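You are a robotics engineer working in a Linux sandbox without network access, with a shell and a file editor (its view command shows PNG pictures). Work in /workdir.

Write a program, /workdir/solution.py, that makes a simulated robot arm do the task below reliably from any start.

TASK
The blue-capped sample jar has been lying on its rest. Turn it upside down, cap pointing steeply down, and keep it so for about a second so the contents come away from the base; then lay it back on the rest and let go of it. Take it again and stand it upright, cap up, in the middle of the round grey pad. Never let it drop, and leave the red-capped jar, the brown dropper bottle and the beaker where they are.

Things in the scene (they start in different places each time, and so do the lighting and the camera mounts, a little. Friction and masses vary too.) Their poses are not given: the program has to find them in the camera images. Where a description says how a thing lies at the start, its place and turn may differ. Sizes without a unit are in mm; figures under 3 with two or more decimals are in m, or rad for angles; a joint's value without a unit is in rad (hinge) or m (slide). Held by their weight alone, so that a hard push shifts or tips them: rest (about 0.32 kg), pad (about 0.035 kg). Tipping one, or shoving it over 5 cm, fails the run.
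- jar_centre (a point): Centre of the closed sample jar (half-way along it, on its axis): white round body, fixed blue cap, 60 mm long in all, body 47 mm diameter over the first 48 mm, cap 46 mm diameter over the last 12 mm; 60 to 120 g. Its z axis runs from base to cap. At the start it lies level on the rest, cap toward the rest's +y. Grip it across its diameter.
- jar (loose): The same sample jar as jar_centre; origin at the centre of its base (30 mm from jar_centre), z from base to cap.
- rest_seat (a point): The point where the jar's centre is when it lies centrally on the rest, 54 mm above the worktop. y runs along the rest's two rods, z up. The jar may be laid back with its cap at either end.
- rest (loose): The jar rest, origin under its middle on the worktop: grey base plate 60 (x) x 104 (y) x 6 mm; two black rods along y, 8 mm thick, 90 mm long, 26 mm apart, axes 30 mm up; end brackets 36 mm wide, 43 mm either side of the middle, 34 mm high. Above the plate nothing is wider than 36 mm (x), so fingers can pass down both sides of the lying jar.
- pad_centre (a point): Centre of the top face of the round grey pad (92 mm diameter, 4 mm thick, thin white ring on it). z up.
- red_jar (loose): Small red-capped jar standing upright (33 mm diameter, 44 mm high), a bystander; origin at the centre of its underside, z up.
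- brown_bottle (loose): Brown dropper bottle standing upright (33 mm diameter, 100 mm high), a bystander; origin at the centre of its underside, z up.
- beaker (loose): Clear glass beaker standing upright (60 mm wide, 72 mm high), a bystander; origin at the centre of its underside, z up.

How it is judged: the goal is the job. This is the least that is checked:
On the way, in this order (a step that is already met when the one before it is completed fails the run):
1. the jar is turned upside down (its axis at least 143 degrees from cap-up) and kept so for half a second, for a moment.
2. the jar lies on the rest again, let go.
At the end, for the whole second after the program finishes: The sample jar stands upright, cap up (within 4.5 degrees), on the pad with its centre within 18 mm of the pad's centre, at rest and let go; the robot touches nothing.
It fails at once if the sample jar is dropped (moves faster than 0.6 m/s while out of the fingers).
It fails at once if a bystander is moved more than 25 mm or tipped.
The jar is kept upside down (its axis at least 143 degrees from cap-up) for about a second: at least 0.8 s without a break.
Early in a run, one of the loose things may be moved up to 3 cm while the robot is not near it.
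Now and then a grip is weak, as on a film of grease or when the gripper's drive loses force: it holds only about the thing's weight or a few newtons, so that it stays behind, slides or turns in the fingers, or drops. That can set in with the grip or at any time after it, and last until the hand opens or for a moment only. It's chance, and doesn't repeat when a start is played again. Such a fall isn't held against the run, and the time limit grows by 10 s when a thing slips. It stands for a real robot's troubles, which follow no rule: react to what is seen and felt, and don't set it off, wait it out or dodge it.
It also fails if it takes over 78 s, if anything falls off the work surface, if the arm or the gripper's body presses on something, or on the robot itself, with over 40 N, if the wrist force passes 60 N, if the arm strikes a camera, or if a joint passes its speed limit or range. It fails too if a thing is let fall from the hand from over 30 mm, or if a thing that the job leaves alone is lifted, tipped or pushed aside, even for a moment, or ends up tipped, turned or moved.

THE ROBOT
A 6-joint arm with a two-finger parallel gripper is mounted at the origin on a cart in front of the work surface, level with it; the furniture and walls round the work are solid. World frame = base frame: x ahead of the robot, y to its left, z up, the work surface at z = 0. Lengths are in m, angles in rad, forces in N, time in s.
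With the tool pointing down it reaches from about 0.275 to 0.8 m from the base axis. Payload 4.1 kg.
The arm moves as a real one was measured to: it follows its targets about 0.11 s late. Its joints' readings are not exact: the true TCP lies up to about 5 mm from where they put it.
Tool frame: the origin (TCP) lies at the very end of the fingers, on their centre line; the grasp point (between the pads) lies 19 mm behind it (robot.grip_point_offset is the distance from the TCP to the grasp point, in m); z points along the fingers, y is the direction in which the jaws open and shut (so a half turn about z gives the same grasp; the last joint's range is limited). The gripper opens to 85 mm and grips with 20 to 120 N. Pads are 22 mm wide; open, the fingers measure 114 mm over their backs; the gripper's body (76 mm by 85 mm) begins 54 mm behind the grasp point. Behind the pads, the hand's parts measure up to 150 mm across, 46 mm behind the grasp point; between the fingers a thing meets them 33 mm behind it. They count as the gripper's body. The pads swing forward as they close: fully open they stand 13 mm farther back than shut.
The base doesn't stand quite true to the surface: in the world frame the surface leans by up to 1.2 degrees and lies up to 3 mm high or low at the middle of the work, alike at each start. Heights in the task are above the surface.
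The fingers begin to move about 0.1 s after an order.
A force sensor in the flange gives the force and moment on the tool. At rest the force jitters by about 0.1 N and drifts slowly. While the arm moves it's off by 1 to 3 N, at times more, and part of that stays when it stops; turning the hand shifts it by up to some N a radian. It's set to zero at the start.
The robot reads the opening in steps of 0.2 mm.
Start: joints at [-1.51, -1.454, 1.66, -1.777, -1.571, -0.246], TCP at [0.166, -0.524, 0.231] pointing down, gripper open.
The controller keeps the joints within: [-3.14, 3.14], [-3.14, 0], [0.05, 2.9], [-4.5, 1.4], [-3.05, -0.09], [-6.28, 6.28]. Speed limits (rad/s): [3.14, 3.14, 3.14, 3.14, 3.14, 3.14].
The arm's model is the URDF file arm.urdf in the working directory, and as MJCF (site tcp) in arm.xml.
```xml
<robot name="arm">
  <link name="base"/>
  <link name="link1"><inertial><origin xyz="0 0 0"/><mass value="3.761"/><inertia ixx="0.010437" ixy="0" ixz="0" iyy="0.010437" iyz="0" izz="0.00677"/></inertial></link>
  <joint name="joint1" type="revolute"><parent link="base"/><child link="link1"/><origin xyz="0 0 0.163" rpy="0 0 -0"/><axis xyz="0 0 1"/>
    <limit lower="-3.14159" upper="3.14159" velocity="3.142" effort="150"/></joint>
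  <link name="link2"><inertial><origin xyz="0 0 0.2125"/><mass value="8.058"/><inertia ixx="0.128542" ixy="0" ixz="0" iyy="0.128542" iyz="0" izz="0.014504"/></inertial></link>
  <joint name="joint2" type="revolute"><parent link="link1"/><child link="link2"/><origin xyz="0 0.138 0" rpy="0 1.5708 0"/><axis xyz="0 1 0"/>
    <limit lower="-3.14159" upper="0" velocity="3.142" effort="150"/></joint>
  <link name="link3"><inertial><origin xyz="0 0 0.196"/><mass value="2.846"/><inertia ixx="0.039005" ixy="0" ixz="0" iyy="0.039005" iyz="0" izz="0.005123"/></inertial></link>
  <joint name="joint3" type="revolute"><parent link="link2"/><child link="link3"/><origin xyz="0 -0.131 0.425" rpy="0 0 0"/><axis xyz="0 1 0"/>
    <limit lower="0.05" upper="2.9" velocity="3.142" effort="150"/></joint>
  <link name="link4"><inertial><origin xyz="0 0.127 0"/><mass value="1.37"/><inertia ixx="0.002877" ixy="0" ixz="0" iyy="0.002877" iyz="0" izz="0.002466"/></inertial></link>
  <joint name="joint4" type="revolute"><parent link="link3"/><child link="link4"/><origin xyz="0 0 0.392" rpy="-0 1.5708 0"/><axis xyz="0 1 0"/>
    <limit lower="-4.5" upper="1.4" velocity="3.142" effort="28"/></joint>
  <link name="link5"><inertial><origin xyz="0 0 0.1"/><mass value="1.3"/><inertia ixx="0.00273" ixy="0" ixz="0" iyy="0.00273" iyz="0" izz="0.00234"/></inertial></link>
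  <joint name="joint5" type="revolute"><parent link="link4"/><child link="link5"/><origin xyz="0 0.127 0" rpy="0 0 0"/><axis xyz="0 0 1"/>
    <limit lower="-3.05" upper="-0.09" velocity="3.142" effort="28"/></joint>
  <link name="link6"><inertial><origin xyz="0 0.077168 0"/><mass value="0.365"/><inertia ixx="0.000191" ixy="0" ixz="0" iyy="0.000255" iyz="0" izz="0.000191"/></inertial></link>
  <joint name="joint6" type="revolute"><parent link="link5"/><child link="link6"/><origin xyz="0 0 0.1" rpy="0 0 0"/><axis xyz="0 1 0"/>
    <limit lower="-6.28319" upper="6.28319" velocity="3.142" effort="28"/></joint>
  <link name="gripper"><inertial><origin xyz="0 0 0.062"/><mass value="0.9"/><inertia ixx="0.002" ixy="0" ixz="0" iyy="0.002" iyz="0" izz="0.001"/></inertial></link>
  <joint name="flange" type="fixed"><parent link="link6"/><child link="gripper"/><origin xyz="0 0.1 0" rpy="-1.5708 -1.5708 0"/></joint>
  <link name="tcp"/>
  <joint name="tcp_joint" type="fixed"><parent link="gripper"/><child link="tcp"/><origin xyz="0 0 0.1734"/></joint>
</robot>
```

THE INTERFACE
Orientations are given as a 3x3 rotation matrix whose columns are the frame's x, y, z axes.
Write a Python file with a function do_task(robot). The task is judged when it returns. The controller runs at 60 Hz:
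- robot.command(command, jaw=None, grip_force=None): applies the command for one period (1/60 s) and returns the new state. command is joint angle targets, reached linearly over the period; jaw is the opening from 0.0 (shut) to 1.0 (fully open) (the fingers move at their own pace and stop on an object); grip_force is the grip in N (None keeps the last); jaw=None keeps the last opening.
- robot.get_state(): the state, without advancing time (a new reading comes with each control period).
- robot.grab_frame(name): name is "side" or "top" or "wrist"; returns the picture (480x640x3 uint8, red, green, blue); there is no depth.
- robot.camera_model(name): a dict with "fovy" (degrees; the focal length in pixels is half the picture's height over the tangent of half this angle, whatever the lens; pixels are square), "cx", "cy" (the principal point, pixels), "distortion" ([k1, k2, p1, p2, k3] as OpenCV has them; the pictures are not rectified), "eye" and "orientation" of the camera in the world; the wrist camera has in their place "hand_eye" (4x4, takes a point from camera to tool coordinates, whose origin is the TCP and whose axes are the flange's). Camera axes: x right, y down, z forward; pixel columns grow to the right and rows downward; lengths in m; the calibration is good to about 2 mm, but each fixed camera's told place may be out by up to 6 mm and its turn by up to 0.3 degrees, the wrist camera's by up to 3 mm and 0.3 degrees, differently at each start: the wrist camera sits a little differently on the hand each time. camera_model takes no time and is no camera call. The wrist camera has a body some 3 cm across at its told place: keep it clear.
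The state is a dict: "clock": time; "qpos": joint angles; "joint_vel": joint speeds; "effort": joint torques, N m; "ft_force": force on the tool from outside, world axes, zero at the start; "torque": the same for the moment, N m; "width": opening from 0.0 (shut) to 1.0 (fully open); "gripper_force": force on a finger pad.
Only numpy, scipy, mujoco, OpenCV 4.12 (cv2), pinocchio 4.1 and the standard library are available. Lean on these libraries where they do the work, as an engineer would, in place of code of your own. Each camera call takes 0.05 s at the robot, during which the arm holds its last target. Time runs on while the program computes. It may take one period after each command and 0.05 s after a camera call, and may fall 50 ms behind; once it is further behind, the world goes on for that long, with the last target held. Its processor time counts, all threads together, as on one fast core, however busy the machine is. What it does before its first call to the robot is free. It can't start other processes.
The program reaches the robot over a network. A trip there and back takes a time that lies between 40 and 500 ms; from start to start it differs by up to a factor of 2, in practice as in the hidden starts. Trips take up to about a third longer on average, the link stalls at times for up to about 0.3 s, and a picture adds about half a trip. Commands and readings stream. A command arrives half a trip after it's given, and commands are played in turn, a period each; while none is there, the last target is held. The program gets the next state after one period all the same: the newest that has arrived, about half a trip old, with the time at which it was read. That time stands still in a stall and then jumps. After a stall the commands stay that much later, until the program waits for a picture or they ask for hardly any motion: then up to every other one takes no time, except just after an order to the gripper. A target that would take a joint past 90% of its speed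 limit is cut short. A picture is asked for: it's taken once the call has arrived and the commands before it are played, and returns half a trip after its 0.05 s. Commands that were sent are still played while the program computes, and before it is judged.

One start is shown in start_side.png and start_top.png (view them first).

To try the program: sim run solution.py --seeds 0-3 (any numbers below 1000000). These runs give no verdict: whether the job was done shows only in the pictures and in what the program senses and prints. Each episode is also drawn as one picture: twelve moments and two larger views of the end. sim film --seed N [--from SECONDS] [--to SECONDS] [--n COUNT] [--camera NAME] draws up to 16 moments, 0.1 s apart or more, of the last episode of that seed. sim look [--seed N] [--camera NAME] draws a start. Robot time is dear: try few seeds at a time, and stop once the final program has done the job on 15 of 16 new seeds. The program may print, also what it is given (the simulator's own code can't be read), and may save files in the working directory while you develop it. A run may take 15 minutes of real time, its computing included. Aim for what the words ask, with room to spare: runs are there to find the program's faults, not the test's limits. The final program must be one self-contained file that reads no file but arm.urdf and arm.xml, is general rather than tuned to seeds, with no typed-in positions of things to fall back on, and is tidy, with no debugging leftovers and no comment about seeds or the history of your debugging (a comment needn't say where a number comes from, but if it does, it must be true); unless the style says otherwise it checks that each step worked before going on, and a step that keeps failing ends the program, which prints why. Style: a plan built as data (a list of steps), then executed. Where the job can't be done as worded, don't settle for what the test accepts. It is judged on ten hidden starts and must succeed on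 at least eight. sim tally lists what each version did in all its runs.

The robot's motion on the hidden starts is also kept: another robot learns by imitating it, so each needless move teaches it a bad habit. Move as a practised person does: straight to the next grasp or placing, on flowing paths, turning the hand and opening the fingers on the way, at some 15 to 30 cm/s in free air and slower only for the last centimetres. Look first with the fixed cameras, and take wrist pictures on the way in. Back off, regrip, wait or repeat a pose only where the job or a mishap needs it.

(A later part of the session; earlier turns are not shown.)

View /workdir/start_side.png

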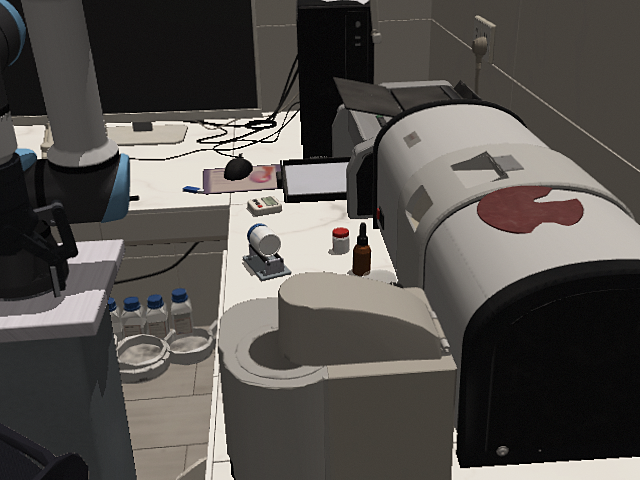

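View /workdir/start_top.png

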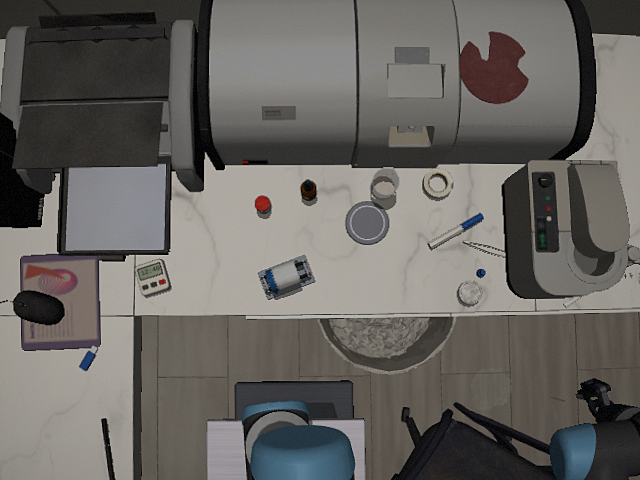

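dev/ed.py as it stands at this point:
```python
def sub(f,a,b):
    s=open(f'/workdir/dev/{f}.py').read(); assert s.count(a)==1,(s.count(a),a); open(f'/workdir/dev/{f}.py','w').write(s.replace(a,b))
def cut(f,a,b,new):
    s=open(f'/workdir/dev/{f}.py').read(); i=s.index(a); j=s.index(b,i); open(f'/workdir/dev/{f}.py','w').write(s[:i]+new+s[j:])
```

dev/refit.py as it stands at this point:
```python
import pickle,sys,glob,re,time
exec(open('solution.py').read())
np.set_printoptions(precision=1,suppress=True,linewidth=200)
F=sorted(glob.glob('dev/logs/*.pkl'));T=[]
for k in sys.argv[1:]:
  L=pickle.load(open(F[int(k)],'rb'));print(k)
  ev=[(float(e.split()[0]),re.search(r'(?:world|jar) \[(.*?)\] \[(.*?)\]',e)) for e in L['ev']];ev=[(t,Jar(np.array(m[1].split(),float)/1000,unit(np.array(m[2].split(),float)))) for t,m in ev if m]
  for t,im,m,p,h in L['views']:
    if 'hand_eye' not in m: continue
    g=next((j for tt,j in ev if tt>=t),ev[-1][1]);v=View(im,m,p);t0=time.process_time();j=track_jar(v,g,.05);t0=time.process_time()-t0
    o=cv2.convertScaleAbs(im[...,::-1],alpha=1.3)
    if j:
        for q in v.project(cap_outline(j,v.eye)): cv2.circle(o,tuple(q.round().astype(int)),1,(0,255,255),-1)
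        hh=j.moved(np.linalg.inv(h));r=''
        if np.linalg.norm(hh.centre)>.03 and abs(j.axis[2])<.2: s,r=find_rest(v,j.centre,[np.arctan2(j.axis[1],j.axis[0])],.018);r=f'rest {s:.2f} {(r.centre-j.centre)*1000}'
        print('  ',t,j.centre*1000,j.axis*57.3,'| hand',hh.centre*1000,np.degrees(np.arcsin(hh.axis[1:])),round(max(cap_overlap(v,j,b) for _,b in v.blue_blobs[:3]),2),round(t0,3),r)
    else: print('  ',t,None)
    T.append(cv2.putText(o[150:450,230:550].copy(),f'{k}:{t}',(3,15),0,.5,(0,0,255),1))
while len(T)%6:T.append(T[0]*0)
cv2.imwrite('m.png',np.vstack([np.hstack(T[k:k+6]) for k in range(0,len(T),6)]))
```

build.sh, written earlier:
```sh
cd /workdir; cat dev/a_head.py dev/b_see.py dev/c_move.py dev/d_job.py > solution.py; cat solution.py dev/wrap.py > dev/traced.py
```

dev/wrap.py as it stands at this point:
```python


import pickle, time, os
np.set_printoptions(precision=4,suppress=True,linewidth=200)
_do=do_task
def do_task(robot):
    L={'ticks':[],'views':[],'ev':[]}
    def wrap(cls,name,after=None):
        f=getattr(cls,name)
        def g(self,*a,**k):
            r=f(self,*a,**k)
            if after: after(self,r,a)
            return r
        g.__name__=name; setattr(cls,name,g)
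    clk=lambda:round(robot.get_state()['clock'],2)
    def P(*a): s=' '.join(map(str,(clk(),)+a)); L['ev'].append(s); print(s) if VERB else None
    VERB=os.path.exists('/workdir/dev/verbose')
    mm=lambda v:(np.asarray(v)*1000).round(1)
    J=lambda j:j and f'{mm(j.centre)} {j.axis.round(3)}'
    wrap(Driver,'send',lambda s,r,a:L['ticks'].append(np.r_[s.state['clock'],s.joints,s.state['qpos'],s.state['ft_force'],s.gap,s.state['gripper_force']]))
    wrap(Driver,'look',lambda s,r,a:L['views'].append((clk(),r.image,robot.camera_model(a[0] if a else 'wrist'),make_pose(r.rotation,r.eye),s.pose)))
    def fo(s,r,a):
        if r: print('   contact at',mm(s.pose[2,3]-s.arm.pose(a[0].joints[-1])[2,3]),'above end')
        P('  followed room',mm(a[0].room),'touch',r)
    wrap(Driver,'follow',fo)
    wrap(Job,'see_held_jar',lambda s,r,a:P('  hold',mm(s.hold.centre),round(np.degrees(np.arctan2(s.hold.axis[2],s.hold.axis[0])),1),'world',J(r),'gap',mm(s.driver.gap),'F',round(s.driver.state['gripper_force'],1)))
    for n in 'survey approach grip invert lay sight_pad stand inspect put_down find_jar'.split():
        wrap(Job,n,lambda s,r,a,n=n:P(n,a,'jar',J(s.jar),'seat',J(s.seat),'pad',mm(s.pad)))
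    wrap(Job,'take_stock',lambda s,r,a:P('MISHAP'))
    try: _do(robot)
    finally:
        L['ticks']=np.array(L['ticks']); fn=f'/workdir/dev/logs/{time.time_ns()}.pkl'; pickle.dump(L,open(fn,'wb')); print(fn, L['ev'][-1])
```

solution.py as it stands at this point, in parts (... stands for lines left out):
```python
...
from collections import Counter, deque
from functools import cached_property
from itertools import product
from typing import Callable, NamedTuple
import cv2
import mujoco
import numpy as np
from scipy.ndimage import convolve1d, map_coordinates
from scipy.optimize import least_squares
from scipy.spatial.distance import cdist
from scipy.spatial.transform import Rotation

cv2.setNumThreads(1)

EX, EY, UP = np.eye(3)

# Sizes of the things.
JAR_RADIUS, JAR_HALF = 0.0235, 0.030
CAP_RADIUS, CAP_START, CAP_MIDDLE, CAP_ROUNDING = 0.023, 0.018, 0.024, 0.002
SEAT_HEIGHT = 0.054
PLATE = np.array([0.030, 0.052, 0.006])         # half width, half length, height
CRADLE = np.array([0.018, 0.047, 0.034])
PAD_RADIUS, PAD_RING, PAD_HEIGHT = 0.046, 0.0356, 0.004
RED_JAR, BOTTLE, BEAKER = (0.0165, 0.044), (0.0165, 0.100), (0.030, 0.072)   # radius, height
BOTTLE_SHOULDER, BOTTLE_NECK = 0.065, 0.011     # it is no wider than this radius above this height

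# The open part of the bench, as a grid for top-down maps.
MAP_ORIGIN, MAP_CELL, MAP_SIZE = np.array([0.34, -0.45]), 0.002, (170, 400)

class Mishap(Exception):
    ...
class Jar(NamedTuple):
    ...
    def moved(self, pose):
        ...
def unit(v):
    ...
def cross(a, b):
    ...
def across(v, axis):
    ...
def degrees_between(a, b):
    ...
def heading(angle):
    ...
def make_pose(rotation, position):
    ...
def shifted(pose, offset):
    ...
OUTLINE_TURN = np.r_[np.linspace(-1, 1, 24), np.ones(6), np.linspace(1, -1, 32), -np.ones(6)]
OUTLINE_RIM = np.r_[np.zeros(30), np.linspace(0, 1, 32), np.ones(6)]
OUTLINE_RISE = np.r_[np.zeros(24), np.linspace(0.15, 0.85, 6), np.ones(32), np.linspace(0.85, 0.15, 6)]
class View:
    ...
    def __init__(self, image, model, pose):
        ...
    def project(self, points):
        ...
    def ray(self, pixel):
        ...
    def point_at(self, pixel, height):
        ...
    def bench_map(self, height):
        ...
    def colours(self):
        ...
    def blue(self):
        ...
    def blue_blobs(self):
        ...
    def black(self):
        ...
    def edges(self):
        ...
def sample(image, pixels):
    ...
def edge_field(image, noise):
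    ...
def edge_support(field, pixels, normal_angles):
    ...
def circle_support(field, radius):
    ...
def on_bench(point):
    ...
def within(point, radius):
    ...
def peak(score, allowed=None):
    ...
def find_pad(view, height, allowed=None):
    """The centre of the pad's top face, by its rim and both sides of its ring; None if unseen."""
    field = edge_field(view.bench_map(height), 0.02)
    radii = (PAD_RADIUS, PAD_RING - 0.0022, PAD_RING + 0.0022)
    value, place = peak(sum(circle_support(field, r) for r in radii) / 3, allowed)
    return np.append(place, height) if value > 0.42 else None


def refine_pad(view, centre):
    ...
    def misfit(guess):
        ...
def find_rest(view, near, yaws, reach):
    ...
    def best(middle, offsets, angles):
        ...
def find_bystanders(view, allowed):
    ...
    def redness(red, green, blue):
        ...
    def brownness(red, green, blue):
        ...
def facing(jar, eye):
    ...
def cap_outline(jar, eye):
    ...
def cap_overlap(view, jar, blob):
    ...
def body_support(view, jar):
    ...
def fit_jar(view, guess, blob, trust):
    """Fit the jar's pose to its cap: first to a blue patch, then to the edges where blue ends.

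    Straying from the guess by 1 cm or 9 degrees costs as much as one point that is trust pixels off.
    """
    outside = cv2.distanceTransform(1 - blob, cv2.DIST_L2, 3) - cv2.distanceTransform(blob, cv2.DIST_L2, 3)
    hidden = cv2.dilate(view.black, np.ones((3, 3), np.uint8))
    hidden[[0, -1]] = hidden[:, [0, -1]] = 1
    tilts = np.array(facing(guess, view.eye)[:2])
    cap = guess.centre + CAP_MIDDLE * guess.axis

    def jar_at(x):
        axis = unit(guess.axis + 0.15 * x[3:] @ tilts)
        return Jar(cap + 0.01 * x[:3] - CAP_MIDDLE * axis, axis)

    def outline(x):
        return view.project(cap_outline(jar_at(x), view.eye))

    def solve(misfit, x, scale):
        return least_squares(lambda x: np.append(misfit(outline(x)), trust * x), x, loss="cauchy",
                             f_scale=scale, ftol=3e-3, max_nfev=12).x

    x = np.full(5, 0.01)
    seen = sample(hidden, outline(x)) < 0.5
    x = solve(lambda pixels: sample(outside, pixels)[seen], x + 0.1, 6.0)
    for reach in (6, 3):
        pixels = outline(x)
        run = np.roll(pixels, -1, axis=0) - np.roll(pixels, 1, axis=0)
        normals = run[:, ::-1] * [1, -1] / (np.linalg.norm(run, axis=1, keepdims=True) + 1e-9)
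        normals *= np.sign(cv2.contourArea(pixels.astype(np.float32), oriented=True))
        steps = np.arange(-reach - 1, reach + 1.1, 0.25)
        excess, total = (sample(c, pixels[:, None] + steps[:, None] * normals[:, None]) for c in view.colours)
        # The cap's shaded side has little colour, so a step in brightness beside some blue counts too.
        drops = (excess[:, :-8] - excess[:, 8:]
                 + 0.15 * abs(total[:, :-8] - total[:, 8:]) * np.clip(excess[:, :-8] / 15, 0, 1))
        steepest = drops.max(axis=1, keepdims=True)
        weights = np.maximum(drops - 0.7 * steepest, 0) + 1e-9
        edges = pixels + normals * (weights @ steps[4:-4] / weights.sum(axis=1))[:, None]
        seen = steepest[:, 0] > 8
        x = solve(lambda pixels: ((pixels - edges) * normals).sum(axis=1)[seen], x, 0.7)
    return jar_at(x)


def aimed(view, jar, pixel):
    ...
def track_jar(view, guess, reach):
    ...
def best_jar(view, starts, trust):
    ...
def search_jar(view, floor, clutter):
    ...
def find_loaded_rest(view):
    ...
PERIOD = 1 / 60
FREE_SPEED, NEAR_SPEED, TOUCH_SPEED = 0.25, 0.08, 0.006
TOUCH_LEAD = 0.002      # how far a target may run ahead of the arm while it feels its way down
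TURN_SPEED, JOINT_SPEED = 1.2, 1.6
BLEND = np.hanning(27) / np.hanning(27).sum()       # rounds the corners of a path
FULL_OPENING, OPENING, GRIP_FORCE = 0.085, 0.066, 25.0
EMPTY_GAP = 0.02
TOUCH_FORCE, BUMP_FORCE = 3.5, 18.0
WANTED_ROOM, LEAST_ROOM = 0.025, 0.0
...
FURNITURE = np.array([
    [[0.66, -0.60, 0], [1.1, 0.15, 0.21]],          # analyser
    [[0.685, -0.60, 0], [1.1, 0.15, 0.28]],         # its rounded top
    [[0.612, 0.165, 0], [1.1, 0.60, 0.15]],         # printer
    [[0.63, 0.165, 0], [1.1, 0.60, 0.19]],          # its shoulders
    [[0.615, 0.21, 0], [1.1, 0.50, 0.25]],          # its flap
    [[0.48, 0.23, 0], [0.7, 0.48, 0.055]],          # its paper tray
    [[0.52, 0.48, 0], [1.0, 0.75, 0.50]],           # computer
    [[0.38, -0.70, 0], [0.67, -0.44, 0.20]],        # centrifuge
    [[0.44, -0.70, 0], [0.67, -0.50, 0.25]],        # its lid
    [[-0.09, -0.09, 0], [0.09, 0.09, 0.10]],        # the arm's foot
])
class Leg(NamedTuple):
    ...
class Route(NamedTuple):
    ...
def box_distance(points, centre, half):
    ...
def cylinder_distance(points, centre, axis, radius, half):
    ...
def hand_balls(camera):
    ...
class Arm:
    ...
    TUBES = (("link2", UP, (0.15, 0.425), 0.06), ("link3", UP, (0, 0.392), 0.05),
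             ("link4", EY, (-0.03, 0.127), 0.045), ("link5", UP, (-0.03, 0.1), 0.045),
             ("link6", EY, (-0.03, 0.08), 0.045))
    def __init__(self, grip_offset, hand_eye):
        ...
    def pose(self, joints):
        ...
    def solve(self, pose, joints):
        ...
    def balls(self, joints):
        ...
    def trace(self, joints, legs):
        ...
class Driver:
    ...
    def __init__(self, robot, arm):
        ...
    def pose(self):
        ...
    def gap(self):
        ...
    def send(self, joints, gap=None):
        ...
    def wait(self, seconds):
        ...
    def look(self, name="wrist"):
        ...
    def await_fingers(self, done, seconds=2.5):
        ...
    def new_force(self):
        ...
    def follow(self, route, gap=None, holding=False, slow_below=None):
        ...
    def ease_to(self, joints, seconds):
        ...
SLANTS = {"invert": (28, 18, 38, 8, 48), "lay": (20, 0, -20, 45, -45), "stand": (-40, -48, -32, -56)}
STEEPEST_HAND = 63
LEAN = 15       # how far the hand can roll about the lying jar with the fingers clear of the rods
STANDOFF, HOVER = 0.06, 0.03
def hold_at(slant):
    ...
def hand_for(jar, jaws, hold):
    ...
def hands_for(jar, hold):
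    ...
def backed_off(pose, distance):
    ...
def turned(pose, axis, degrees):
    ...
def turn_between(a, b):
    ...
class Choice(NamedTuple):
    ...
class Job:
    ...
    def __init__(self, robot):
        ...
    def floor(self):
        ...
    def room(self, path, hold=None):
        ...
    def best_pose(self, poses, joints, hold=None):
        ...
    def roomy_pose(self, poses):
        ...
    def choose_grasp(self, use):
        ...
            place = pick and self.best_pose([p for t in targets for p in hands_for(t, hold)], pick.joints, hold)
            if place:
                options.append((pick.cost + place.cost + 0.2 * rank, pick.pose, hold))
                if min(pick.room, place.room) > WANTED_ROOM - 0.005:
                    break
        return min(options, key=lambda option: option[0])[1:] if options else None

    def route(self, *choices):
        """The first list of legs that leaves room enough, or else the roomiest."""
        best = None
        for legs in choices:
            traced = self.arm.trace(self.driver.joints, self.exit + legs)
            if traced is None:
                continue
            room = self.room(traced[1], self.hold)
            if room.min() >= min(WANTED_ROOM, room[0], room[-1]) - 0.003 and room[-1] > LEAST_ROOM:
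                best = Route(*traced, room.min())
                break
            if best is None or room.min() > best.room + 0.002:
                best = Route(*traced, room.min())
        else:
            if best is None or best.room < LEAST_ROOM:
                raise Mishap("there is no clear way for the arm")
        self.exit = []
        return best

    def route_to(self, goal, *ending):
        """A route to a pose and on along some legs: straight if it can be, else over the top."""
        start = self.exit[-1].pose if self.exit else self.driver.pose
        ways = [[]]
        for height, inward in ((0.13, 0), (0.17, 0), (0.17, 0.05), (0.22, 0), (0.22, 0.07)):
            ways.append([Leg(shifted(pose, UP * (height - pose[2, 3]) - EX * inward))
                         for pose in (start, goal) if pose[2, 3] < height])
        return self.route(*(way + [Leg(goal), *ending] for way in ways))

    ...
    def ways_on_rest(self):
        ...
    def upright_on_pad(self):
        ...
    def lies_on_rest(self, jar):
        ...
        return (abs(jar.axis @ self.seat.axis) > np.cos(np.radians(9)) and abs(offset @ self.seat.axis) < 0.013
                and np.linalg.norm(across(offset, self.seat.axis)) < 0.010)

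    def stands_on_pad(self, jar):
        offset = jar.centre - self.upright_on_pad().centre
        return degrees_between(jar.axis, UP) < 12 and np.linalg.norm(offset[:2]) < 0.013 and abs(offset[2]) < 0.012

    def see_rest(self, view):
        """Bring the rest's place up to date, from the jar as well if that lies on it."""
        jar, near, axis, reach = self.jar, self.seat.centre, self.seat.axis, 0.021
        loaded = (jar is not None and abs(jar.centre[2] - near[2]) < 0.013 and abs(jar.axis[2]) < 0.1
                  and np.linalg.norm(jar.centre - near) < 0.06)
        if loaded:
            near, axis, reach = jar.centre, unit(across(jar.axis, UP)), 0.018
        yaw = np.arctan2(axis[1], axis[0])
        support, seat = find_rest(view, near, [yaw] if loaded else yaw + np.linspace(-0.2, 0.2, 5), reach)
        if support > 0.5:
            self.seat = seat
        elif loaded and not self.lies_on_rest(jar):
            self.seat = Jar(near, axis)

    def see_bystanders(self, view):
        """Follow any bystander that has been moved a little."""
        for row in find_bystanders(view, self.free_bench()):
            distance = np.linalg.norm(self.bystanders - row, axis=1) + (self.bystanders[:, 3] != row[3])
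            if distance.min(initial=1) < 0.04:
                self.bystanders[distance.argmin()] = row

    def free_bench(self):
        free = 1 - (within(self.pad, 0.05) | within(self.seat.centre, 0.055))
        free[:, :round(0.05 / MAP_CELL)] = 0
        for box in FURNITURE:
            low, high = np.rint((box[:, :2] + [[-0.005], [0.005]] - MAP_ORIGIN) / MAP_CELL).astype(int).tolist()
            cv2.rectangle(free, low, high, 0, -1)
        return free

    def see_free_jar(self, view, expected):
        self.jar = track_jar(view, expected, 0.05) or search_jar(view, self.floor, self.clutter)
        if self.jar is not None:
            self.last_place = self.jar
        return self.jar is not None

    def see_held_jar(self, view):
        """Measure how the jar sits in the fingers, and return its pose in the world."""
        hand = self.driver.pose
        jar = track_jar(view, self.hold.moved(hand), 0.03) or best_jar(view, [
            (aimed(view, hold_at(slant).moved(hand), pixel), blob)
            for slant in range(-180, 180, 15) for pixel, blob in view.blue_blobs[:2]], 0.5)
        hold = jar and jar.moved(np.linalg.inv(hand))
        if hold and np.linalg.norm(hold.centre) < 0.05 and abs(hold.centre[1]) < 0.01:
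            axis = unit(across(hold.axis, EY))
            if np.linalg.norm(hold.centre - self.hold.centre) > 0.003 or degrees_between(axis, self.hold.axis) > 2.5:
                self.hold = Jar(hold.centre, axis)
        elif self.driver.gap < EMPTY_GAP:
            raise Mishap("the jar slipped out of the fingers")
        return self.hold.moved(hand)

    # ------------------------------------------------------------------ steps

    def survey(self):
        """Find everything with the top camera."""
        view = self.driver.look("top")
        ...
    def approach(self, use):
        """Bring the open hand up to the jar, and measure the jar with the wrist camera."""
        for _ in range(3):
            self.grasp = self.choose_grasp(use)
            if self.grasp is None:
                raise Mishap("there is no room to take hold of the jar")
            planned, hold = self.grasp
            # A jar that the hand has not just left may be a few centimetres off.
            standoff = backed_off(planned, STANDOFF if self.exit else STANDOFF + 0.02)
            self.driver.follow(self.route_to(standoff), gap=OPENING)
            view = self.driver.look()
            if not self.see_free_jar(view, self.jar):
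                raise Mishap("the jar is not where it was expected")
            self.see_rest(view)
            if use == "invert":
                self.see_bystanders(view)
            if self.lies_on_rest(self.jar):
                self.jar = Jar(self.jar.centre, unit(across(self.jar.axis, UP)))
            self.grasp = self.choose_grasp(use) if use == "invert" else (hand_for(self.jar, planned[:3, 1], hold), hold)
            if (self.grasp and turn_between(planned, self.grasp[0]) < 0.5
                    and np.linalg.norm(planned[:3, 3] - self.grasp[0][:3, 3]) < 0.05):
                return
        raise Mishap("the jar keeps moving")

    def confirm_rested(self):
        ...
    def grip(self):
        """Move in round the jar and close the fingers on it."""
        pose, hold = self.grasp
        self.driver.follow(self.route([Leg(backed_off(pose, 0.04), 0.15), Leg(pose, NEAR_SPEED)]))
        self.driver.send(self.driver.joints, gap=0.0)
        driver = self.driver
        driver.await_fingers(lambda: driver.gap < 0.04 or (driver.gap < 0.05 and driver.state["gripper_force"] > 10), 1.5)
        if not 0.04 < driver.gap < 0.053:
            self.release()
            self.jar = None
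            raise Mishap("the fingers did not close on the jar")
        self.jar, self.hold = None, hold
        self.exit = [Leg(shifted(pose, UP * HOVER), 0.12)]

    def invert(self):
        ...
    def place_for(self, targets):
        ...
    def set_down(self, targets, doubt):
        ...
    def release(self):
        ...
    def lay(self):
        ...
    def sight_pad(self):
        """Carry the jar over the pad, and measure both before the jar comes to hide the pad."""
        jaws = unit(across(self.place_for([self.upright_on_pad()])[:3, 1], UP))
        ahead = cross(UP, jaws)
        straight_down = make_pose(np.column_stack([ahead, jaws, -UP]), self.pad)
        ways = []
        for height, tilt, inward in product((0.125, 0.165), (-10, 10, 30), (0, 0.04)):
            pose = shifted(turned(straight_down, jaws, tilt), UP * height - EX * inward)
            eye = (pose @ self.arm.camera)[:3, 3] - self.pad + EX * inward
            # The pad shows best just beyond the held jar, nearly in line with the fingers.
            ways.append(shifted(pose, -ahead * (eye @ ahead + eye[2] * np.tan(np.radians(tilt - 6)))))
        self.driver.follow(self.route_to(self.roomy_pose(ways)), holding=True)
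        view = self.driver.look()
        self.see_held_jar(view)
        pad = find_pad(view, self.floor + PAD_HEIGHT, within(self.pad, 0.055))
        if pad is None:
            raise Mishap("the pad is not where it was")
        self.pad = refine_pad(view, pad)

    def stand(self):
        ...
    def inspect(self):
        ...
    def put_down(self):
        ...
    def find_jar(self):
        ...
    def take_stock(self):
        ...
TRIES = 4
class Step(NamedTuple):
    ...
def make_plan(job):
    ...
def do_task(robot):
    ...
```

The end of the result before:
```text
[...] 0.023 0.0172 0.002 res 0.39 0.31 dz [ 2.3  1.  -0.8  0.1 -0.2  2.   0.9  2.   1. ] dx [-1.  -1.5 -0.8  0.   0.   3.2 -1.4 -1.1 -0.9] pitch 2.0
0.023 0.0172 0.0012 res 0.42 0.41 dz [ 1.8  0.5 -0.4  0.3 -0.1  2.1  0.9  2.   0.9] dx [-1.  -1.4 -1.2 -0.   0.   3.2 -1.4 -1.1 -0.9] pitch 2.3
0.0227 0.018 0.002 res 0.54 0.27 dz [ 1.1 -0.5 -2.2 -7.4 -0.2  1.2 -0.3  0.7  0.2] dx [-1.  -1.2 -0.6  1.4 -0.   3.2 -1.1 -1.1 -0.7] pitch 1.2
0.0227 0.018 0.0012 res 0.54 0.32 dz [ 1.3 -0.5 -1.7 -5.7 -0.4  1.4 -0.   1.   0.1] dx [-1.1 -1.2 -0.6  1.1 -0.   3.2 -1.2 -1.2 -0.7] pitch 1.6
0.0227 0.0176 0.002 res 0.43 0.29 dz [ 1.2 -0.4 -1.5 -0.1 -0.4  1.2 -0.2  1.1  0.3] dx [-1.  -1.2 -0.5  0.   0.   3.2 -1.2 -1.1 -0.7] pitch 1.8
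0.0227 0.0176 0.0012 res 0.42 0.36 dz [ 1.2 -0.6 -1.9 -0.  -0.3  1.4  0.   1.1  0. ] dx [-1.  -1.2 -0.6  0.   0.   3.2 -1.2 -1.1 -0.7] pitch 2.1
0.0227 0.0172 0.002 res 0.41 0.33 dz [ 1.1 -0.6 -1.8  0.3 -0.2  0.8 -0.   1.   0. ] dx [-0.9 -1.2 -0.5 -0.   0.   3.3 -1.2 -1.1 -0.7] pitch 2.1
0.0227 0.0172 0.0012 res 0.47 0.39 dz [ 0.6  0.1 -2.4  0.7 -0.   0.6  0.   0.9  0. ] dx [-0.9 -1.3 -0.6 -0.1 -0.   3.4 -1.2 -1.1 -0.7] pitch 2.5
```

```bash
cd /workdir/dev; python - <<'E'
from ed import *
sub('a_head',"CAP_RADIUS, CAP_START, CAP_MIDDLE, CAP_ROUNDING = 0.023, 0.018, 0.024, 0.002","CAP_RADIUS, CAP_START, CAP_MIDDLE, CAP_ROUNDING = 0.0228, 0.0174, 0.024, 0.002      # as it shows in pictures")
sub('b_see','for reach in (6, 3)','for reach in (8, 3)')
cut('d_job','    def see_rest','    def see_bystanders','''    def see_rest(self, view):
        """Bring the rest's place up to date, from the jar as well if that lies on it."""
        jar, near, axis, reach = self.jar, self.seat.centre, self.seat.axis, 0.021
        if degrees_between(unit(view.eye - near), UP) > 35:
            return
        loaded = abs(jar.centre[2] - near[2]) < 0.013 and abs(jar.axis[2]) < 0.12 and np.linalg.norm(jar.centre - near) < 0.045
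        if loaded:
            near, axis, reach = jar.centre, unit(across(jar.axis, UP)), 0.015
        yaw = np.arctan2(axis[1], axis[0])
        support, seat = find_rest(view, near, [yaw] if loaded else yaw + np.linspace(-0.2, 0.2, 5), reach)
        if loaded:
            # The jar shows best where the rods are, and the plate where their middle is.
            self.seat = Jar(near + axis * ((seat.centre - near) @ axis if support > 0.45 else 0), axis)
        elif support > 0.5:
            self.seat = seat

''')
E
cd ..; sh dev/build.sh; python dev/refit.py 1 2 | head -12; sim run dev/traced.py --seeds 50-53 | grep -v followed | cut -c1-190
```

```text
1
   3.53 [549.4  -8.   58.2] [10.1 56.3 -2.9] | hand [ 1.5  0.2 79.9] [-1.8 30.5] 0.88 0.093 rest 0.65 [-1. -3.  0.]
   7.88 [527.9   5.7 140.2] [ -1.8   7.9 -56.7] | hand [ 7.8 -3.2 -6.2] [ 0.3 29.9] 0.87 0.094 
   12.44 [542.8  -5.7  61.4] [12.5 55.8 -4.2] | hand [ 7.8 -3.2 -6.4] [ 0.1 30. ] 0.93 0.087 
   16.57 [554.4  -4.3  60.4] [-11.5 -56.1  -2.8] | hand [ 7.7 -3.2 -6.2] [ 0.3 30.5] 0.95 0.078 
   18.87 [555.3  -4.   60.7] [-12.1 -55.9  -4.1] | hand [-9.6 -3.  67.7] [  1.9 -36.3] 0.97 0.066 rest 0.68 [ -1. -12.   0.]
   21.88 [457.5 -60.2 123.3] [ -2.1 -50.8  26.5] | hand [-6.  -3.5  6.9] [  2.1 -37.5] 0.98 0.073 
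   25.06 [478.6 -81.1  34.8] [-1.3 -2.3 57.2] | hand [-6.2 -3.   7.4] [  1.3 -37.6] 0.98 0.07 
   26.57 [478.2 -79.9  35. ] [-1.  -3.7 57.2] | hand [-22.1  -2.6  79.1] [  1.  -36.2] 0.96 0.082 
2
   3.53 [585.1 -38.   58.4] [-20.2  53.6  -2.3] | hand [-1.5  3.9 80.2] [ 0.5 10.5] 0.97 0.059 rest 0.57 [ 1. -4.  0.]
   7.86 [548.8 -39.7 178.9] [ -7.9   3.3 -56.7] | hand [ 1.9 -0.2  4.7] [-0.2  9.4] 0.97 0.063 
seed 50: ran (20.94 s, 0.26 s of it while the program computed)
  peaks (forces smoothed over 0.04 s; joint_speed as a share of its limit): {'wrist_N': 19.17, 'joint_speed': 0.51}
  printed:
    0.21 survey () jar [541.1 -40.2  54. ] [-0.471  0.882  0.   ] seat [546.7 -44.5  54. ] [-0.471  0.882  0.   ] pad [434. -62.   4.]
    3.55 approach ('invert',) jar [551.7 -36.5  56.2] [-0.442  0.897  0.   ] seat [554.1 -41.3  56.2] [-0.442  0.897  0.   ] pad [434. -62.   4.]
    5.19 grip () jar None seat [554.1 -41.3  56.2] [-0.442  0.897  0.   ] pad [434. -62.   4.]
    7.84   hold [1.8 0.  4.3] 8.0 world [535.3 -40.4 136.2] [-0.135  0.109 -0.985] gap 45.2 F 27.6
    7.84 invert () jar None seat [554.1 -41.3  56.2] [-0.442  0.897  0.   ] pad [434. -62.   4.]
       contact at 7.9 above end
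    10.77   hold [1.8 0.  4.3] 8.0 world [554.2 -41.3  56.1] [-0.442  0.897 -0.   ] gap 45.2 F 28.5
    11.06 lay () jar [554.2 -41.3  56.1] [-0.442  0.897 -0.   ] seat [554.1 -41.3  56.2] [-0.442  0.897  0.   ] pad [434. -62.   4.]
    12.71 approach ('stand',) jar [555.3 -43.9  57.5] [-0.433  0.901  0.   ] seat [554.1 -41.3  56.2] [-0.442  0.897  0.   ] pad [434. -62.   4.]
    14.18 grip () jar None seat [554.1 -41.3  56.2] [-0.442  0.897  0.   ] pad [434. -62.   4.]
    15.65   hold [-6.4  0.   9.4] -40.0 world [445.9 -94.6 120.9] [-0.296  0.814  0.5  ] gap 45.4 F 27.3
    15.71 sight_pad () jar None seat [554.1 -41.3  56.2] [-0.442  0.897  0.   ] pad [464.3 -52.    1.9]
       contact at 13.8 above end
    18.2   hold [-6.1  0.3  9. ] -37.3 world [464.7 -51.9  35.2] [-0.016  0.044  0.999] gap 45.4 F 28.7
    18.48 stand () jar [464.7 -51.9  35.2] [-0. -0.  1.] seat [554.1 -41.3  56.2] [-0.442  0.897  0.   ] pad [464.3 -52.    1.9]
    19.6 inspect () jar [465.  -51.3  34.4] [-0.012  0.043  0.999] seat [554.1 -41.3  56.2] [-0.442  0.897  0.   ] pad [464.3 -52.    1.9]
    The jar has been inverted and rested, and stands on the pad.
    /workdir/dev/logs/1799218837502789755.pkl 19.6 inspect () jar [465.  -51.3  34.4] [-0.012  0.043  0.999] seat [554.1 -41.3  56.2] [-0.442  0.897  0.   ] pad [464.3 -52.    1.9]
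seed 51: ran (22.67 s, 0.18 s of it while the program computed)
  peaks (forces smoothed over 0.04 s; joint_speed as a share of its limit): {'wrist_N': 20.56, 'joint_speed': 0.51}
  printed:
    0.15 survey () jar [ 447.  -163.9   54. ] [0.043 0.999 0.   ] seat [ 449.  -168.9   54. ] [0.043 0.999 0.   ] pad [508.  56.   4.]
    3.58 approach ('invert',) jar [ 449.2 -167.4   52.1] [0.047 0.999 0.   ] seat [ 449.1 -170.3   52.1] [0.047 0.999 0.   ] pad [508.  56.   4.]
    5.23 grip () jar None seat [ 449.1 -170.3   52.1] [0.047 0.999 0.   ] pad [508.  56.   4.]
    7.87   hold [5.4 0.  6.9] 28.0 world [ 449.1 -170.3  112.1] [ 0.008  0.173 -0.985] gap 45.5 F 28.6
    7.87 invert () jar None seat [ 449.1 -170.3   52.1] [0.047 0.999 0.   ] pad [508.  56.   4.]
       contact at 8.0 above end
    10.88   hold [5.4 0.  6.9] 28.0 world [ 449.2 -170.4   52.1] [ 0.047  0.999 -0.   ] gap 45.5 F 30.0
    11.22 lay () jar [ 449.2 -170.4   52.1] [ 0.047  0.999 -0.   ] seat [ 449.1 -170.3   52.1] [0.047 0.999 0.   ] pad [508.  56.   4.]
    13.24 approach ('stand',) jar [ 446.8 -176.7   51.7] [0.049 0.999 0.   ] seat [ 449.1 -170.3   52.1] [0.047 0.999 0.   ] pad [508.  56.   4.]
    14.82 grip () jar None seat [ 449.1 -170.3   52.1] [0.047 0.999 0.   ] pad [508.  56.   4.]
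    16.82   hold [-6.4  0.   9.4] -40.0 world [478.   38.7 120.9] [0.75  0.433 0.5  ] gap 45.4 F 27.8
    16.82 sight_pad () jar None seat [ 449.1 -170.3   52.1] [0.047 0.999 0.   ] pad [532.6  33.8   0.4]
       contact at 15.1 above end
    19.72   hold [-6.4  0.   9.4] -40.0 world [532.7  33.8  34.5] [-0.  0.  1.] gap 45.4 F 28.3
    20.06 stand () jar [532.7  33.8  34.5] [-0.  0.  1.] seat [ 449.1 -170.3   52.1] [0.047 0.999 0.   ] pad [532.6  33.8   0.4]
    21.28 inspect () jar [531.7  35.1  33.9] [ 0.033 -0.036  0.999] seat [ 449.1 -170.3   52.1] [0.047 0.999 0.   ] pad [532.6  33.8   0.4]
    The jar has been inverted and rested, and stands on the pad.
    /workdir/dev/logs/1799218836508640341.pkl 21.28 inspect () jar [531.7  35.1  33.9] [ 0.033 -0.036  0.999] seat [ 449.1 -170.3   52.1] [0.047 0.999 0.   ] pad [532.6  33.8   0.4]
seed 52: ran (20.84 s, 0.16 s of it while the program computed)
  peaks (forces smoothed over 0.04 s; joint_speed as a share of its limit): {'wrist_N': 20.28, 'joint_speed': 0.39}
  printed:
    0.21 survey () jar [ 427.  -133.7   54. ] [0.2  0.98 0.  ] seat [ 428.4 -139.8   54. ] [0.2  0.98 0.  ] pad [520.  46.   4.]
    3.4 approach ('invert',) jar [ 425.9 -131.    50.4] [0.2  0.98 0.  ] seat [ 425.2 -134.6   50.4] [0.2  0.98 0.  ] pad [520.  46.   4.]
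    5.0 grip () jar None seat [ 425.2 -134.6   50.4] [0.2  0.98 0.  ] pad [520.  46.   4.]
    7.56   hold [ 5.6 -0.8  5.5] 30.6 world [ 405.  -133.6  131.1] [-0.03   0.125 -0.992] gap 45.5 F 28.7
    7.56 invert () jar None seat [ 425.2 -134.6   50.4] [0.2  0.98 0.  ] pad [520.  46.   4.]
       contact at 9.9 above end
    10.11   hold [ 5.6 -0.8  5.5] 30.6 world [ 425.1 -134.6   52.3] [0.2  0.98 0.  ] gap 45.5 F 30.3
    10.38 lay () jar [ 425.1 -134.6   52.3] [0.2  0.98 0.  ] seat [ 425.2 -134.6   50.4] [0.2  0.98 0.  ] pad [520.  46.   4.]
    12.31 approach ('stand',) jar [ 423.2 -138.3   54.2] [0.202 0.979 0.   ] seat [ 425.2 -134.6   50.4] [0.2  0.98 0.  ] pad [520.  46.   4.]
    13.75 grip () jar None seat [ 425.2 -134.6   50.4] [0.2  0.98 0.  ] pad [520.  46.   4.]
    15.43   hold [-5.9 -1.2  9. ] -36.9 world [507.2  14.4 121.1] [0.305 0.838 0.453] gap 45.4 F 27.9
    15.43 sight_pad () jar None seat [ 425.2 -134.6   50.4] [0.2  0.98 0.  ] pad [534.9  40.1   1.7]
       contact at 13.1 above end
    18.15   hold [-5.9 -1.2  9. ] -36.9 world [535.   40.1  33.9] [-0.001 -0.     1.   ] gap 45.4 F 28.6
    18.42 stand () jar [535.   40.1  33.9] [0. 0. 1.] seat [ 425.2 -134.6   50.4] [0.2  0.98 0.  ] pad [534.9  40.1   1.7]
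    19.5 inspect () jar [535.4  40.1  32.4] [0.034 0.025 0.999] seat [ 425.2 -134.6   50.4] [0.2  0.98 0.  ] pad [534.9  40.1   1.7]
    The jar has been inverted and rested, and stands on the pad.
    /workdir/dev/logs/1799218832040932544.pkl 19.5 inspect () jar [535.4  40.1  32.4] [0.034 0.025 0.999] seat [ 425.2 -134.6   50.4] [0.2  0.98 0.  ] pad [534.9  40.1   1.7]
seed 53: ran (21.82 s, 0.12 s of it while the program computed)
  peaks (forces smoothed over 0.04 s; joint_speed as a share of its limit): {'wrist_N': 21.08, 'joint_speed': 0.51}
  printed:
    0.28 survey () jar [441.3 -43.3  54. ] [-0.438  0.899  0.   ] seat [442.7 -40.1  54. ] [-0.438  0.899  0.   ] pad [514. 106.   4.]
    3.73 approach ('invert',) jar [441.6 -38.9  54.1] [-0.436  0.9    0.   ] seat [440.4 -36.5  54.1] [-0.436  0.9    0.   ] pad [514. 106.   4.]
    5.38 grip () jar None seat [440.4 -36.5  54.1] [-0.436  0.9    0.   ] pad [514. 106.   4.]
    7.97   hold [5.4 0.  6.9] 28.0 world [440.4 -36.5 114.1] [-0.076  0.156 -0.985] gap 45.5 F 27.9
    7.97 invert () jar None seat [440.4 -36.5  54.1] [-0.436  0.9    0.   ] pad [514. 106.   4.]
       contact at 8.1 above end
    10.89   hold [ 5.2 -1.1  5.4] 30.7 world [439.9 -37.8  55.4] [-0.435  0.899 -0.048] gap 45.5 F 29.3
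    11.26 lay () jar [439.9 -37.8  55.4] [-0.436  0.9   -0.   ] seat [440.4 -36.5  54.1] [-0.436  0.9    0.   ] pad [514. 106.   4.]
    13.29 approach ('stand',) jar [440.9 -40.9  54.5] [-0.425  0.905  0.   ] seat [440.4 -36.5  54.1] [-0.436  0.9    0.   ] pad [514. 106.   4.]
    14.82 grip () jar None seat [440.4 -36.5  54.1] [-0.436  0.9    0.   ] pad [514. 106.   4.]
    16.48   hold [-6.  -1.8 10.2] -37.4 world [512.2  71.6 120. ] [-0.     0.888  0.461] gap 45.4 F 27.8
    16.48 sight_pad () jar None seat [440.4 -36.5  54.1] [-0.436  0.9    0.   ] pad [518.3  85.5   2.4]
       contact at 15.4 above end
    18.93   hold [-6.  -1.8 10.2] -37.4 world [518.4  85.5  36.8] [-0. -0.  1.] gap 45.4 F 28.3
    19.27 stand () jar [518.4  85.5  36.8] [-0. -0.  1.] seat [440.4 -36.5  54.1] [-0.436  0.9    0.   ] pad [518.3  85.5   2.4]
    20.45 inspect () jar [518.9  85.9  35.6] [0.023 0.02  1.   ] seat [440.4 -36.5  54.1] [-0.436  0.9    0.   ] pad [518.3  85.5   2.4]
    The jar has been inverted and rested, and stands on the pad.
    /workdir/dev/logs/1799218834473528572.pkl 20.45 inspect () jar [518.9  85.9  35.6] [0.023 0.02  1.   ] seat [440.4 -36.5  54.1] [-0.436  0.9    0.   ] pad [518.3  85.5   2.4]
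seed 50 drawn, picture: /workdir/pics/film_11_50.png
seed 51 drawn, picture: /workdir/pics/film_11_51.png
seed 52 drawn, picture: /workdir/pics/film_11_52.png
seed 53 drawn, picture: /workdir/pics/film_11_53.png
4 run
```

```bash
cd /workdir/dev; python - <<'E'
from ed import *
sub('a_head',"0.0228, 0.0174,","0.0228, 0.0178,")
sub('a_head',"0.046, 0.0356,","0.046, 0.0353,")
sub('d_job',"> 0.003 or degrees_between(axis, self.hold.axis) > 2.5","> 0.0035 or degrees_between(axis, self.hold.axis) > 4")
sub('b_see',"value > 0.42 else None","value > (0.45 if allowed is None else 0.28) else None")
cut('d_job','    def route(','    def route_to','''    def route(self, *choices):
        """Of some lists of legs, the first that leaves room enough, or else the roomiest."""
        best, least = None, LEAST_ROOM
        for legs in choices:
            traced = self.arm.trace(self.driver.joints, self.exit + legs)
            if traced is not None:
                room = self.room(traced[1], self.hold)
                least = min(LEAST_ROOM, room[0]) - 0.003
                if best is None or room.min() > best.room + 0.002:
                    best = Route(*traced, room.min())
                if best.room >= min(WANTED_ROOM, room[0], room[-1]) - 0.003:
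                    break
        if best is None or best.room < least:
            raise Mishap("there is no clear way for the arm")
        self.exit = []
        return best

''')
cut('d_job','    def see_free_jar','    def see_held_jar','''    def see_free_jar(self, view, expected):
        """Measure the jar where it is expected, or else search the picture. True if it is seen."""
        self.jar = track_jar(view, expected, 0.05) or search_jar(view, self.floor, self.clutter)
        if self.jar is not None:
            self.last_place = self.jar
        return self.jar is not None

    def see_still_jar(self):
        """Measure the jar with the wrist camera. Off the rest it may roll, so look until it stops."""
        before = None
        for _ in range(8):
            view = self.driver.look()
            if not self.see_free_jar(view, self.jar):
                raise Mishap("the jar is not where it was expected")
            self.see_rest(view)
            if self.lies_on_rest(self.jar) or (before and np.linalg.norm(self.jar.centre - before.centre) < 0.002):
                return view
            before = self.jar
        raise Mishap("the jar keeps rolling")

''')
cut('d_job','            view = self.driver.look()\n            if not self.see_free_jar(view, self.jar):\n                raise Mishap("the jar is not where it was expected")\n            self.see_rest(view)\n            if use','            if self.lies_on_rest(self.jar):\n                self.jar','''            view = self.see_still_jar()
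            if use == "invert":
                self.see_bystanders(view)
''')
cut('d_job','        self.driver.follow(self.route([Leg(backed_off','        self.jar, self.hold = None, hold','''        driver = self.driver
        driver.follow(self.route([Leg(backed_off(pose, 0.04), 0.15), Leg(pose, NEAR_SPEED)]))
        driver.send(driver.joints, gap=0.0)
        firm = driver.await_fingers(lambda: driver.gap < 0.04 or driver.state["gripper_force"] > 0.6 * GRIP_FORCE
                                    and driver.gap < 0.05, 1.5)
        if not firm or driver.gap < 0.04:
            self.release()
            raise Mishap("the fingers did not close firmly on the jar")
''')
s=open('wrap.py').read()
s=s.replace("    try: _do(robot)","""    if os.path.exists('/workdir/dev/fault'):
        step,delay,dur=open('/workdir/dev/fault').read().split(); FA={'t':None}
        f0=getattr(Job,step)
        def g(s,*a):
            if FA['t'] is None: FA['t']=0
            return f0(s,*a)
        g.__name__=step; setattr(Job,step,g)
        s0=Driver.send
        def snd(s,j,gap=None):
            if FA['t'] is not None:
                FA['t']+=1
                if FA['t']==int(delay): gap=.058; P('INJECT')
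                if FA['t']==int(delay)+int(dur): gap=0.
            return s0(s,j,gap)
        Driver.send=snd
    try: _do(robot)""")
open('wrap.py','w').write(s)
E
cd ..; sh dev/build.sh; python dev/refit.py 1 | cut -c1-120; t(){ echo $2 $3 $4 > dev/fault; sim run dev/traced.py --seeds $1-$1 | grep -v followed | cut -c1-150; rm dev/fault; }; t 54 invert 1 32; t 62 invert 115 15; t 66 sight_pad 70 15
```

```text
1
   3.53 [549.6  -7.7  57.5] [ 9.9 56.4 -1.2] | hand [ 1.4  0.1 80.7] [-1.6 28.8] 0.9 0.071 rest 0.64 [-1. -3.  0.]
   7.88 [528.1   5.1 139.7] [ -2.2   9.6 -56.5] | hand [ 7.7 -3.2 -5.4] [ 0.3 28.2] 0.88 0.076 
   12.44 [543.   -5.4  60.9] [11.9 56.  -2.6] | hand [ 7.8 -3.1 -5.8] [-0.  28.2] 0.94 0.069 
   16.57 [554.3  -4.7  59.9] [-11.3 -56.2  -1. ] | hand [ 7.8 -3.1 -5.6] [ 0.1 28.7] 0.96 0.061 
   18.87 [555.2  -4.   60.6] [-12.  -55.9  -3.4] | hand [-9.5 -2.9 67.7] [  1.7 -36.9] 0.96 0.057 rest 0.68 [ -1. -12.  
   21.88 [457.4 -60.2 123.4] [ -1.9 -50.7  26.6] | hand [-5.9 -3.4  6.8] [  1.9 -37.7] 0.98 0.066 
   25.06 [478.1 -81.7  34.4] [-0.1 -0.9 57.3] | hand [-6.1 -2.6  8. ] [  0.1 -39.1] 0.98 0.059 
   26.57 [478.2 -80.   35. ] [-0.9 -3.  57.2] | hand [-22.   -2.6  79.3] [  0.9 -37. ] 0.96 0.068 
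seed 54: ran (25.69 s, 0.17 s of it while the program computed)
  peaks (forces smoothed over 0.04 s; joint_speed as a share of its limit): {'wrist_N': 40.11, 'joint_speed': 0.43}
  printed:
    0.21 survey () jar [ 529.6 -128.8   54. ] [-0.2   0.98  0.  ] seat [ 531.1 -127.7   54. ] [-0.2   0.98  0.  ] pad [518.  88.   4.]
    3.49 approach ('invert',) jar [ 521.4 -125.    53.4] [-0.203  0.979  0.   ] seat [ 521.3 -124.4   53.4] [-0.203  0.979  0.   ] pad [518.  88.   4.
    5.1 grip () jar None seat [ 521.3 -124.4   53.4] [-0.203  0.979  0.   ] pad [518.  88.   4.]
    5.1 INJECT
    invert: the jar slipped out of the fingers
    6.38 MISHAP
    7.22 find_jar () jar [ 522.  -129.    52.9] [-0.208  0.978 -0.01 ] seat [ 521.3 -124.4   53.4] [-0.203  0.979  0.   ] pad [518.  88.   4.]
    8.6 approach ('invert',) jar [ 521.6 -126.    53.9] [-0.212  0.977  0.   ] seat [ 521.5 -125.4   53.9] [-0.212  0.977  0.   ] pad [518.  88.   4.]
    10.19 grip () jar None seat [ 521.5 -125.4   53.9] [-0.212  0.977  0.   ] pad [518.  88.   4.]
    12.72   hold [ 5.7 -3.1  1.9] 30.2 world [ 517.6 -122.   116.8] [-0.029  0.133 -0.991] gap 45.5 F 27.7
    12.72 invert () jar None seat [ 521.5 -125.4   53.9] [-0.212  0.977  0.   ] pad [518.  88.   4.]
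       contact at 14.7 above end
    15.01   hold [ 5.  -2.1  6.3] 29.6 world [ 522.1 -123.7   56.5] [-0.212  0.977  0.01 ] gap 45.5 F 29.7
    15.29 lay () jar [ 522.1 -123.7   56.5] [-0.212  0.977 -0.   ] seat [ 521.5 -125.4   53.9] [-0.212  0.977  0.   ] pad [518.  88.   4.]
    17.23 approach ('stand',) jar [ 520.2 -129.    53.8] [-0.199  0.98   0.   ] seat [ 521.5 -125.4   53.9] [-0.212  0.977  0.   ] pad [518.  88.   4.
    18.72 grip () jar None seat [ 521.5 -125.4   53.9] [-0.212  0.977  0.   ] pad [518.  88.   4.]
    20.44   hold [-6.4  0.   9.4] -40.0 world [506.1  55.4 120.9] [0.296 0.814 0.5  ] gap 45.4 F 13.0
    20.49 sight_pad () jar None seat [ 521.5 -125.4   53.9] [-0.212  0.977  0.   ] pad [530.6 105.2   4.2]
       contact at 14.5 above end
    22.98   hold [-6.4  0.   9.4] -40.0 world [530.7 105.2  37.7] [-0. -0.  1.] gap 44.9 F 32.9
    23.25 stand () jar [530.7 105.2  37.7] [-0. -0.  1.] seat [ 521.5 -125.4   53.9] [-0.212  0.977  0.   ] pad [530.6 105.2   4.2]
    24.35 inspect () jar [529.1 107.6  34.8] [0.01  0.022 1.   ] seat [ 521.5 -125.4   53.9] [-0.212  0.977  0.   ] pad [530.6 105.2   4.2]
    The jar has been inverted and rested, and stands on the pad.
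    /workdir/dev/logs/1799218980701779691.pkl 24.35 inspect () jar [529.1 107.6  34.8] [0.01  0.022 1.   ] seat [ 521.5 -125.4   53.9] [-0.212  0.977 
seed 54 drawn, picture: /workdir/pics/film_12_54.png
1 run
seed 62: ran (11.22 s, 0.75 s of it while the program computed)
  peaks (forces smoothed over 0.04 s; joint_speed as a share of its limit): {'wrist_N': 2.45, 'joint_speed': 0.38}
  printed:
    0.42 survey () jar [ 450.7 -210.2   54. ] [-0.001  1.     0.   ] seat [ 451.2 -214.2   54. ] [-0.001  1.     0.   ] pad [518.  70.   4.]
    3.79 approach ('invert',) jar [ 456.4 -213.3   52.6] [0.01 1.   0.  ] seat [ 456.4 -217.2   52.6] [0.01 1.   0.  ] pad [518.  70.   4.]
    5.4 grip () jar None seat [ 456.4 -217.2   52.6] [0.01 1.   0.  ] pad [518.  70.   4.]
    7.3 INJECT
    8.29   hold [5.4 0.  6.9] 28.0 world [ 456.3 -217.2  112.6] [ 0.002  0.174 -0.985] gap 58.0 F 0.0
    8.29 invert () jar None seat [ 456.4 -217.2   52.6] [0.01 1.   0.  ] pad [518.  70.   4.]
    lay: the jar slipped out of the fingers
    8.58 MISHAP
    9.78 find_jar () jar [ 679.7 -811.  -144.9] [0.503 0.861 0.077] seat [ 456.4 -217.2   52.6] [0.01 1.   0.  ] pad [518.  70.   4.]
    approach: there is no room to take hold of the jar
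    9.78 MISHAP
    approach: there is no room to take hold of the jar
    9.78 MISHAP
    approach: there is no room to take hold of the jar
    9.78 MISHAP
    approach: there is no room to take hold of the jar
    Giving up: approach failed 4 times.
    /workdir/dev/logs/1799219014338771874.pkl 9.78 MISHAP
seed 62 drawn, picture: /workdir/pics/film_13_62.png
1 run
seed 66: ran (30.29 s, 0.68 s of it while the program computed)
  peaks (forces smoothed over 0.04 s; joint_speed as a share of its limit): {'wrist_N': 41.65, 'joint_speed': 0.49}
  printed:
    0.21 survey () jar [449.8 -75.2  54. ] [-0.238  0.971  0.   ] seat [452.8 -78.2  54. ] [-0.238  0.971  0.   ] pad [488.  96.   4.]
    3.54 approach ('invert',) jar [452.9 -74.   54.1] [-0.236  0.972  0.   ] seat [453.6 -77.1  54.1] [-0.236  0.972  0.   ] pad [488.  96.   4.]
    5.13 grip () jar None seat [453.6 -77.1  54.1] [-0.236  0.972  0.   ] pad [488.  96.   4.]
    7.67   hold [ 5.9 -3.8  1.5] 31.7 world [448.9 -73.5 117. ] [-0.026  0.107 -0.994] gap 45.5 F 28.2
    7.67 invert () jar None seat [453.6 -77.1  54.1] [-0.236  0.972  0.   ] pad [488.  96.   4.]
       contact at 15.1 above end
    10.34   hold [ 6.5 -2.9  5. ] 30.4 world [453.9 -74.6  58.5] [-0.236  0.972  0.021] gap 45.5 F 28.9
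    10.62 lay () jar [453.9 -74.6  58.5] [-0.236  0.972  0.   ] seat [453.6 -77.1  54.1] [-0.236  0.972  0.   ] pad [488.  96.   4.]
    12.58 approach ('stand',) jar [453.1 -78.2  54.5] [-0.247  0.969  0.   ] seat [453.6 -77.1  54.1] [-0.236  0.972  0.   ] pad [488.  96.   4.]
    14.08 grip () jar None seat [453.6 -77.1  54.1] [-0.236  0.972  0.   ] pad [488.  96.   4.]
    15.23 INJECT
    15.92   hold [-6.4  0.   9.4] -40.0 world [488.   61.3 120.9] [-0.     0.866  0.5  ] gap 47.5 F 0.0
    15.92 sight_pad () jar None seat [453.6 -77.1  54.1] [-0.236  0.972  0.   ] pad [498.6  81.4   5.9]
    stand: the jar slipped out of the fingers
    16.67 MISHAP
    17.75 find_jar () jar [482.1 203.2  29.9] [ 0.014 -0.968 -0.252] seat [453.6 -77.1  54.1] [-0.236  0.972  0.   ] pad [498.6  81.4   5.9]
    21.27 approach ('stand',) jar [489.8 201.5  27.5] [-0.058 -0.998 -0.037] seat [453.6 -77.1  54.1] [-0.236  0.972  0.   ] pad [498.6  81.4   5.9]
    22.87 grip () jar None seat [453.6 -77.1  54.1] [-0.236  0.972  0.   ] pad [498.6  81.4   5.9]
    24.62   hold [-5.3 -3.3  7.9] -38.8 world [479.7 109.1 124. ] [ 0.564 -0.672  0.481] gap 44.9 F 31.0
    24.67 sight_pad () jar None seat [453.6 -77.1  54.1] [-0.236  0.972  0.   ] pad [503.3  84.    5. ]
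       contact at 11.8 above end
    27.57   hold [-5.3 -3.3  7.9] -38.8 world [503.4  84.   35.8] [-0.  0.  1.] gap 44.9 F 31.5
    27.85 stand () jar [503.4  84.   35.8] [0. 0. 1.] seat [453.6 -77.1  54.1] [-0.236  0.972  0.   ] pad [503.3  84.    5. ]
    28.95 inspect () jar [502.6  83.   34.1] [-0.002 -0.021  1.   ] seat [453.6 -77.1  54.1] [-0.236  0.972  0.   ] pad [503.3  84.    5. ]
    The jar has been inverted and rested, and stands on the pad.
    /workdir/dev/logs/1799219082726146228.pkl 28.95 inspect () jar [502.6  83.   34.1] [-0.002 -0.021  1.   ] seat [453.6 -77.1  54.1] [-0.236  0.972 
seed 66 drawn, picture: /workdir/pics/film_14_66.png
1 run
```

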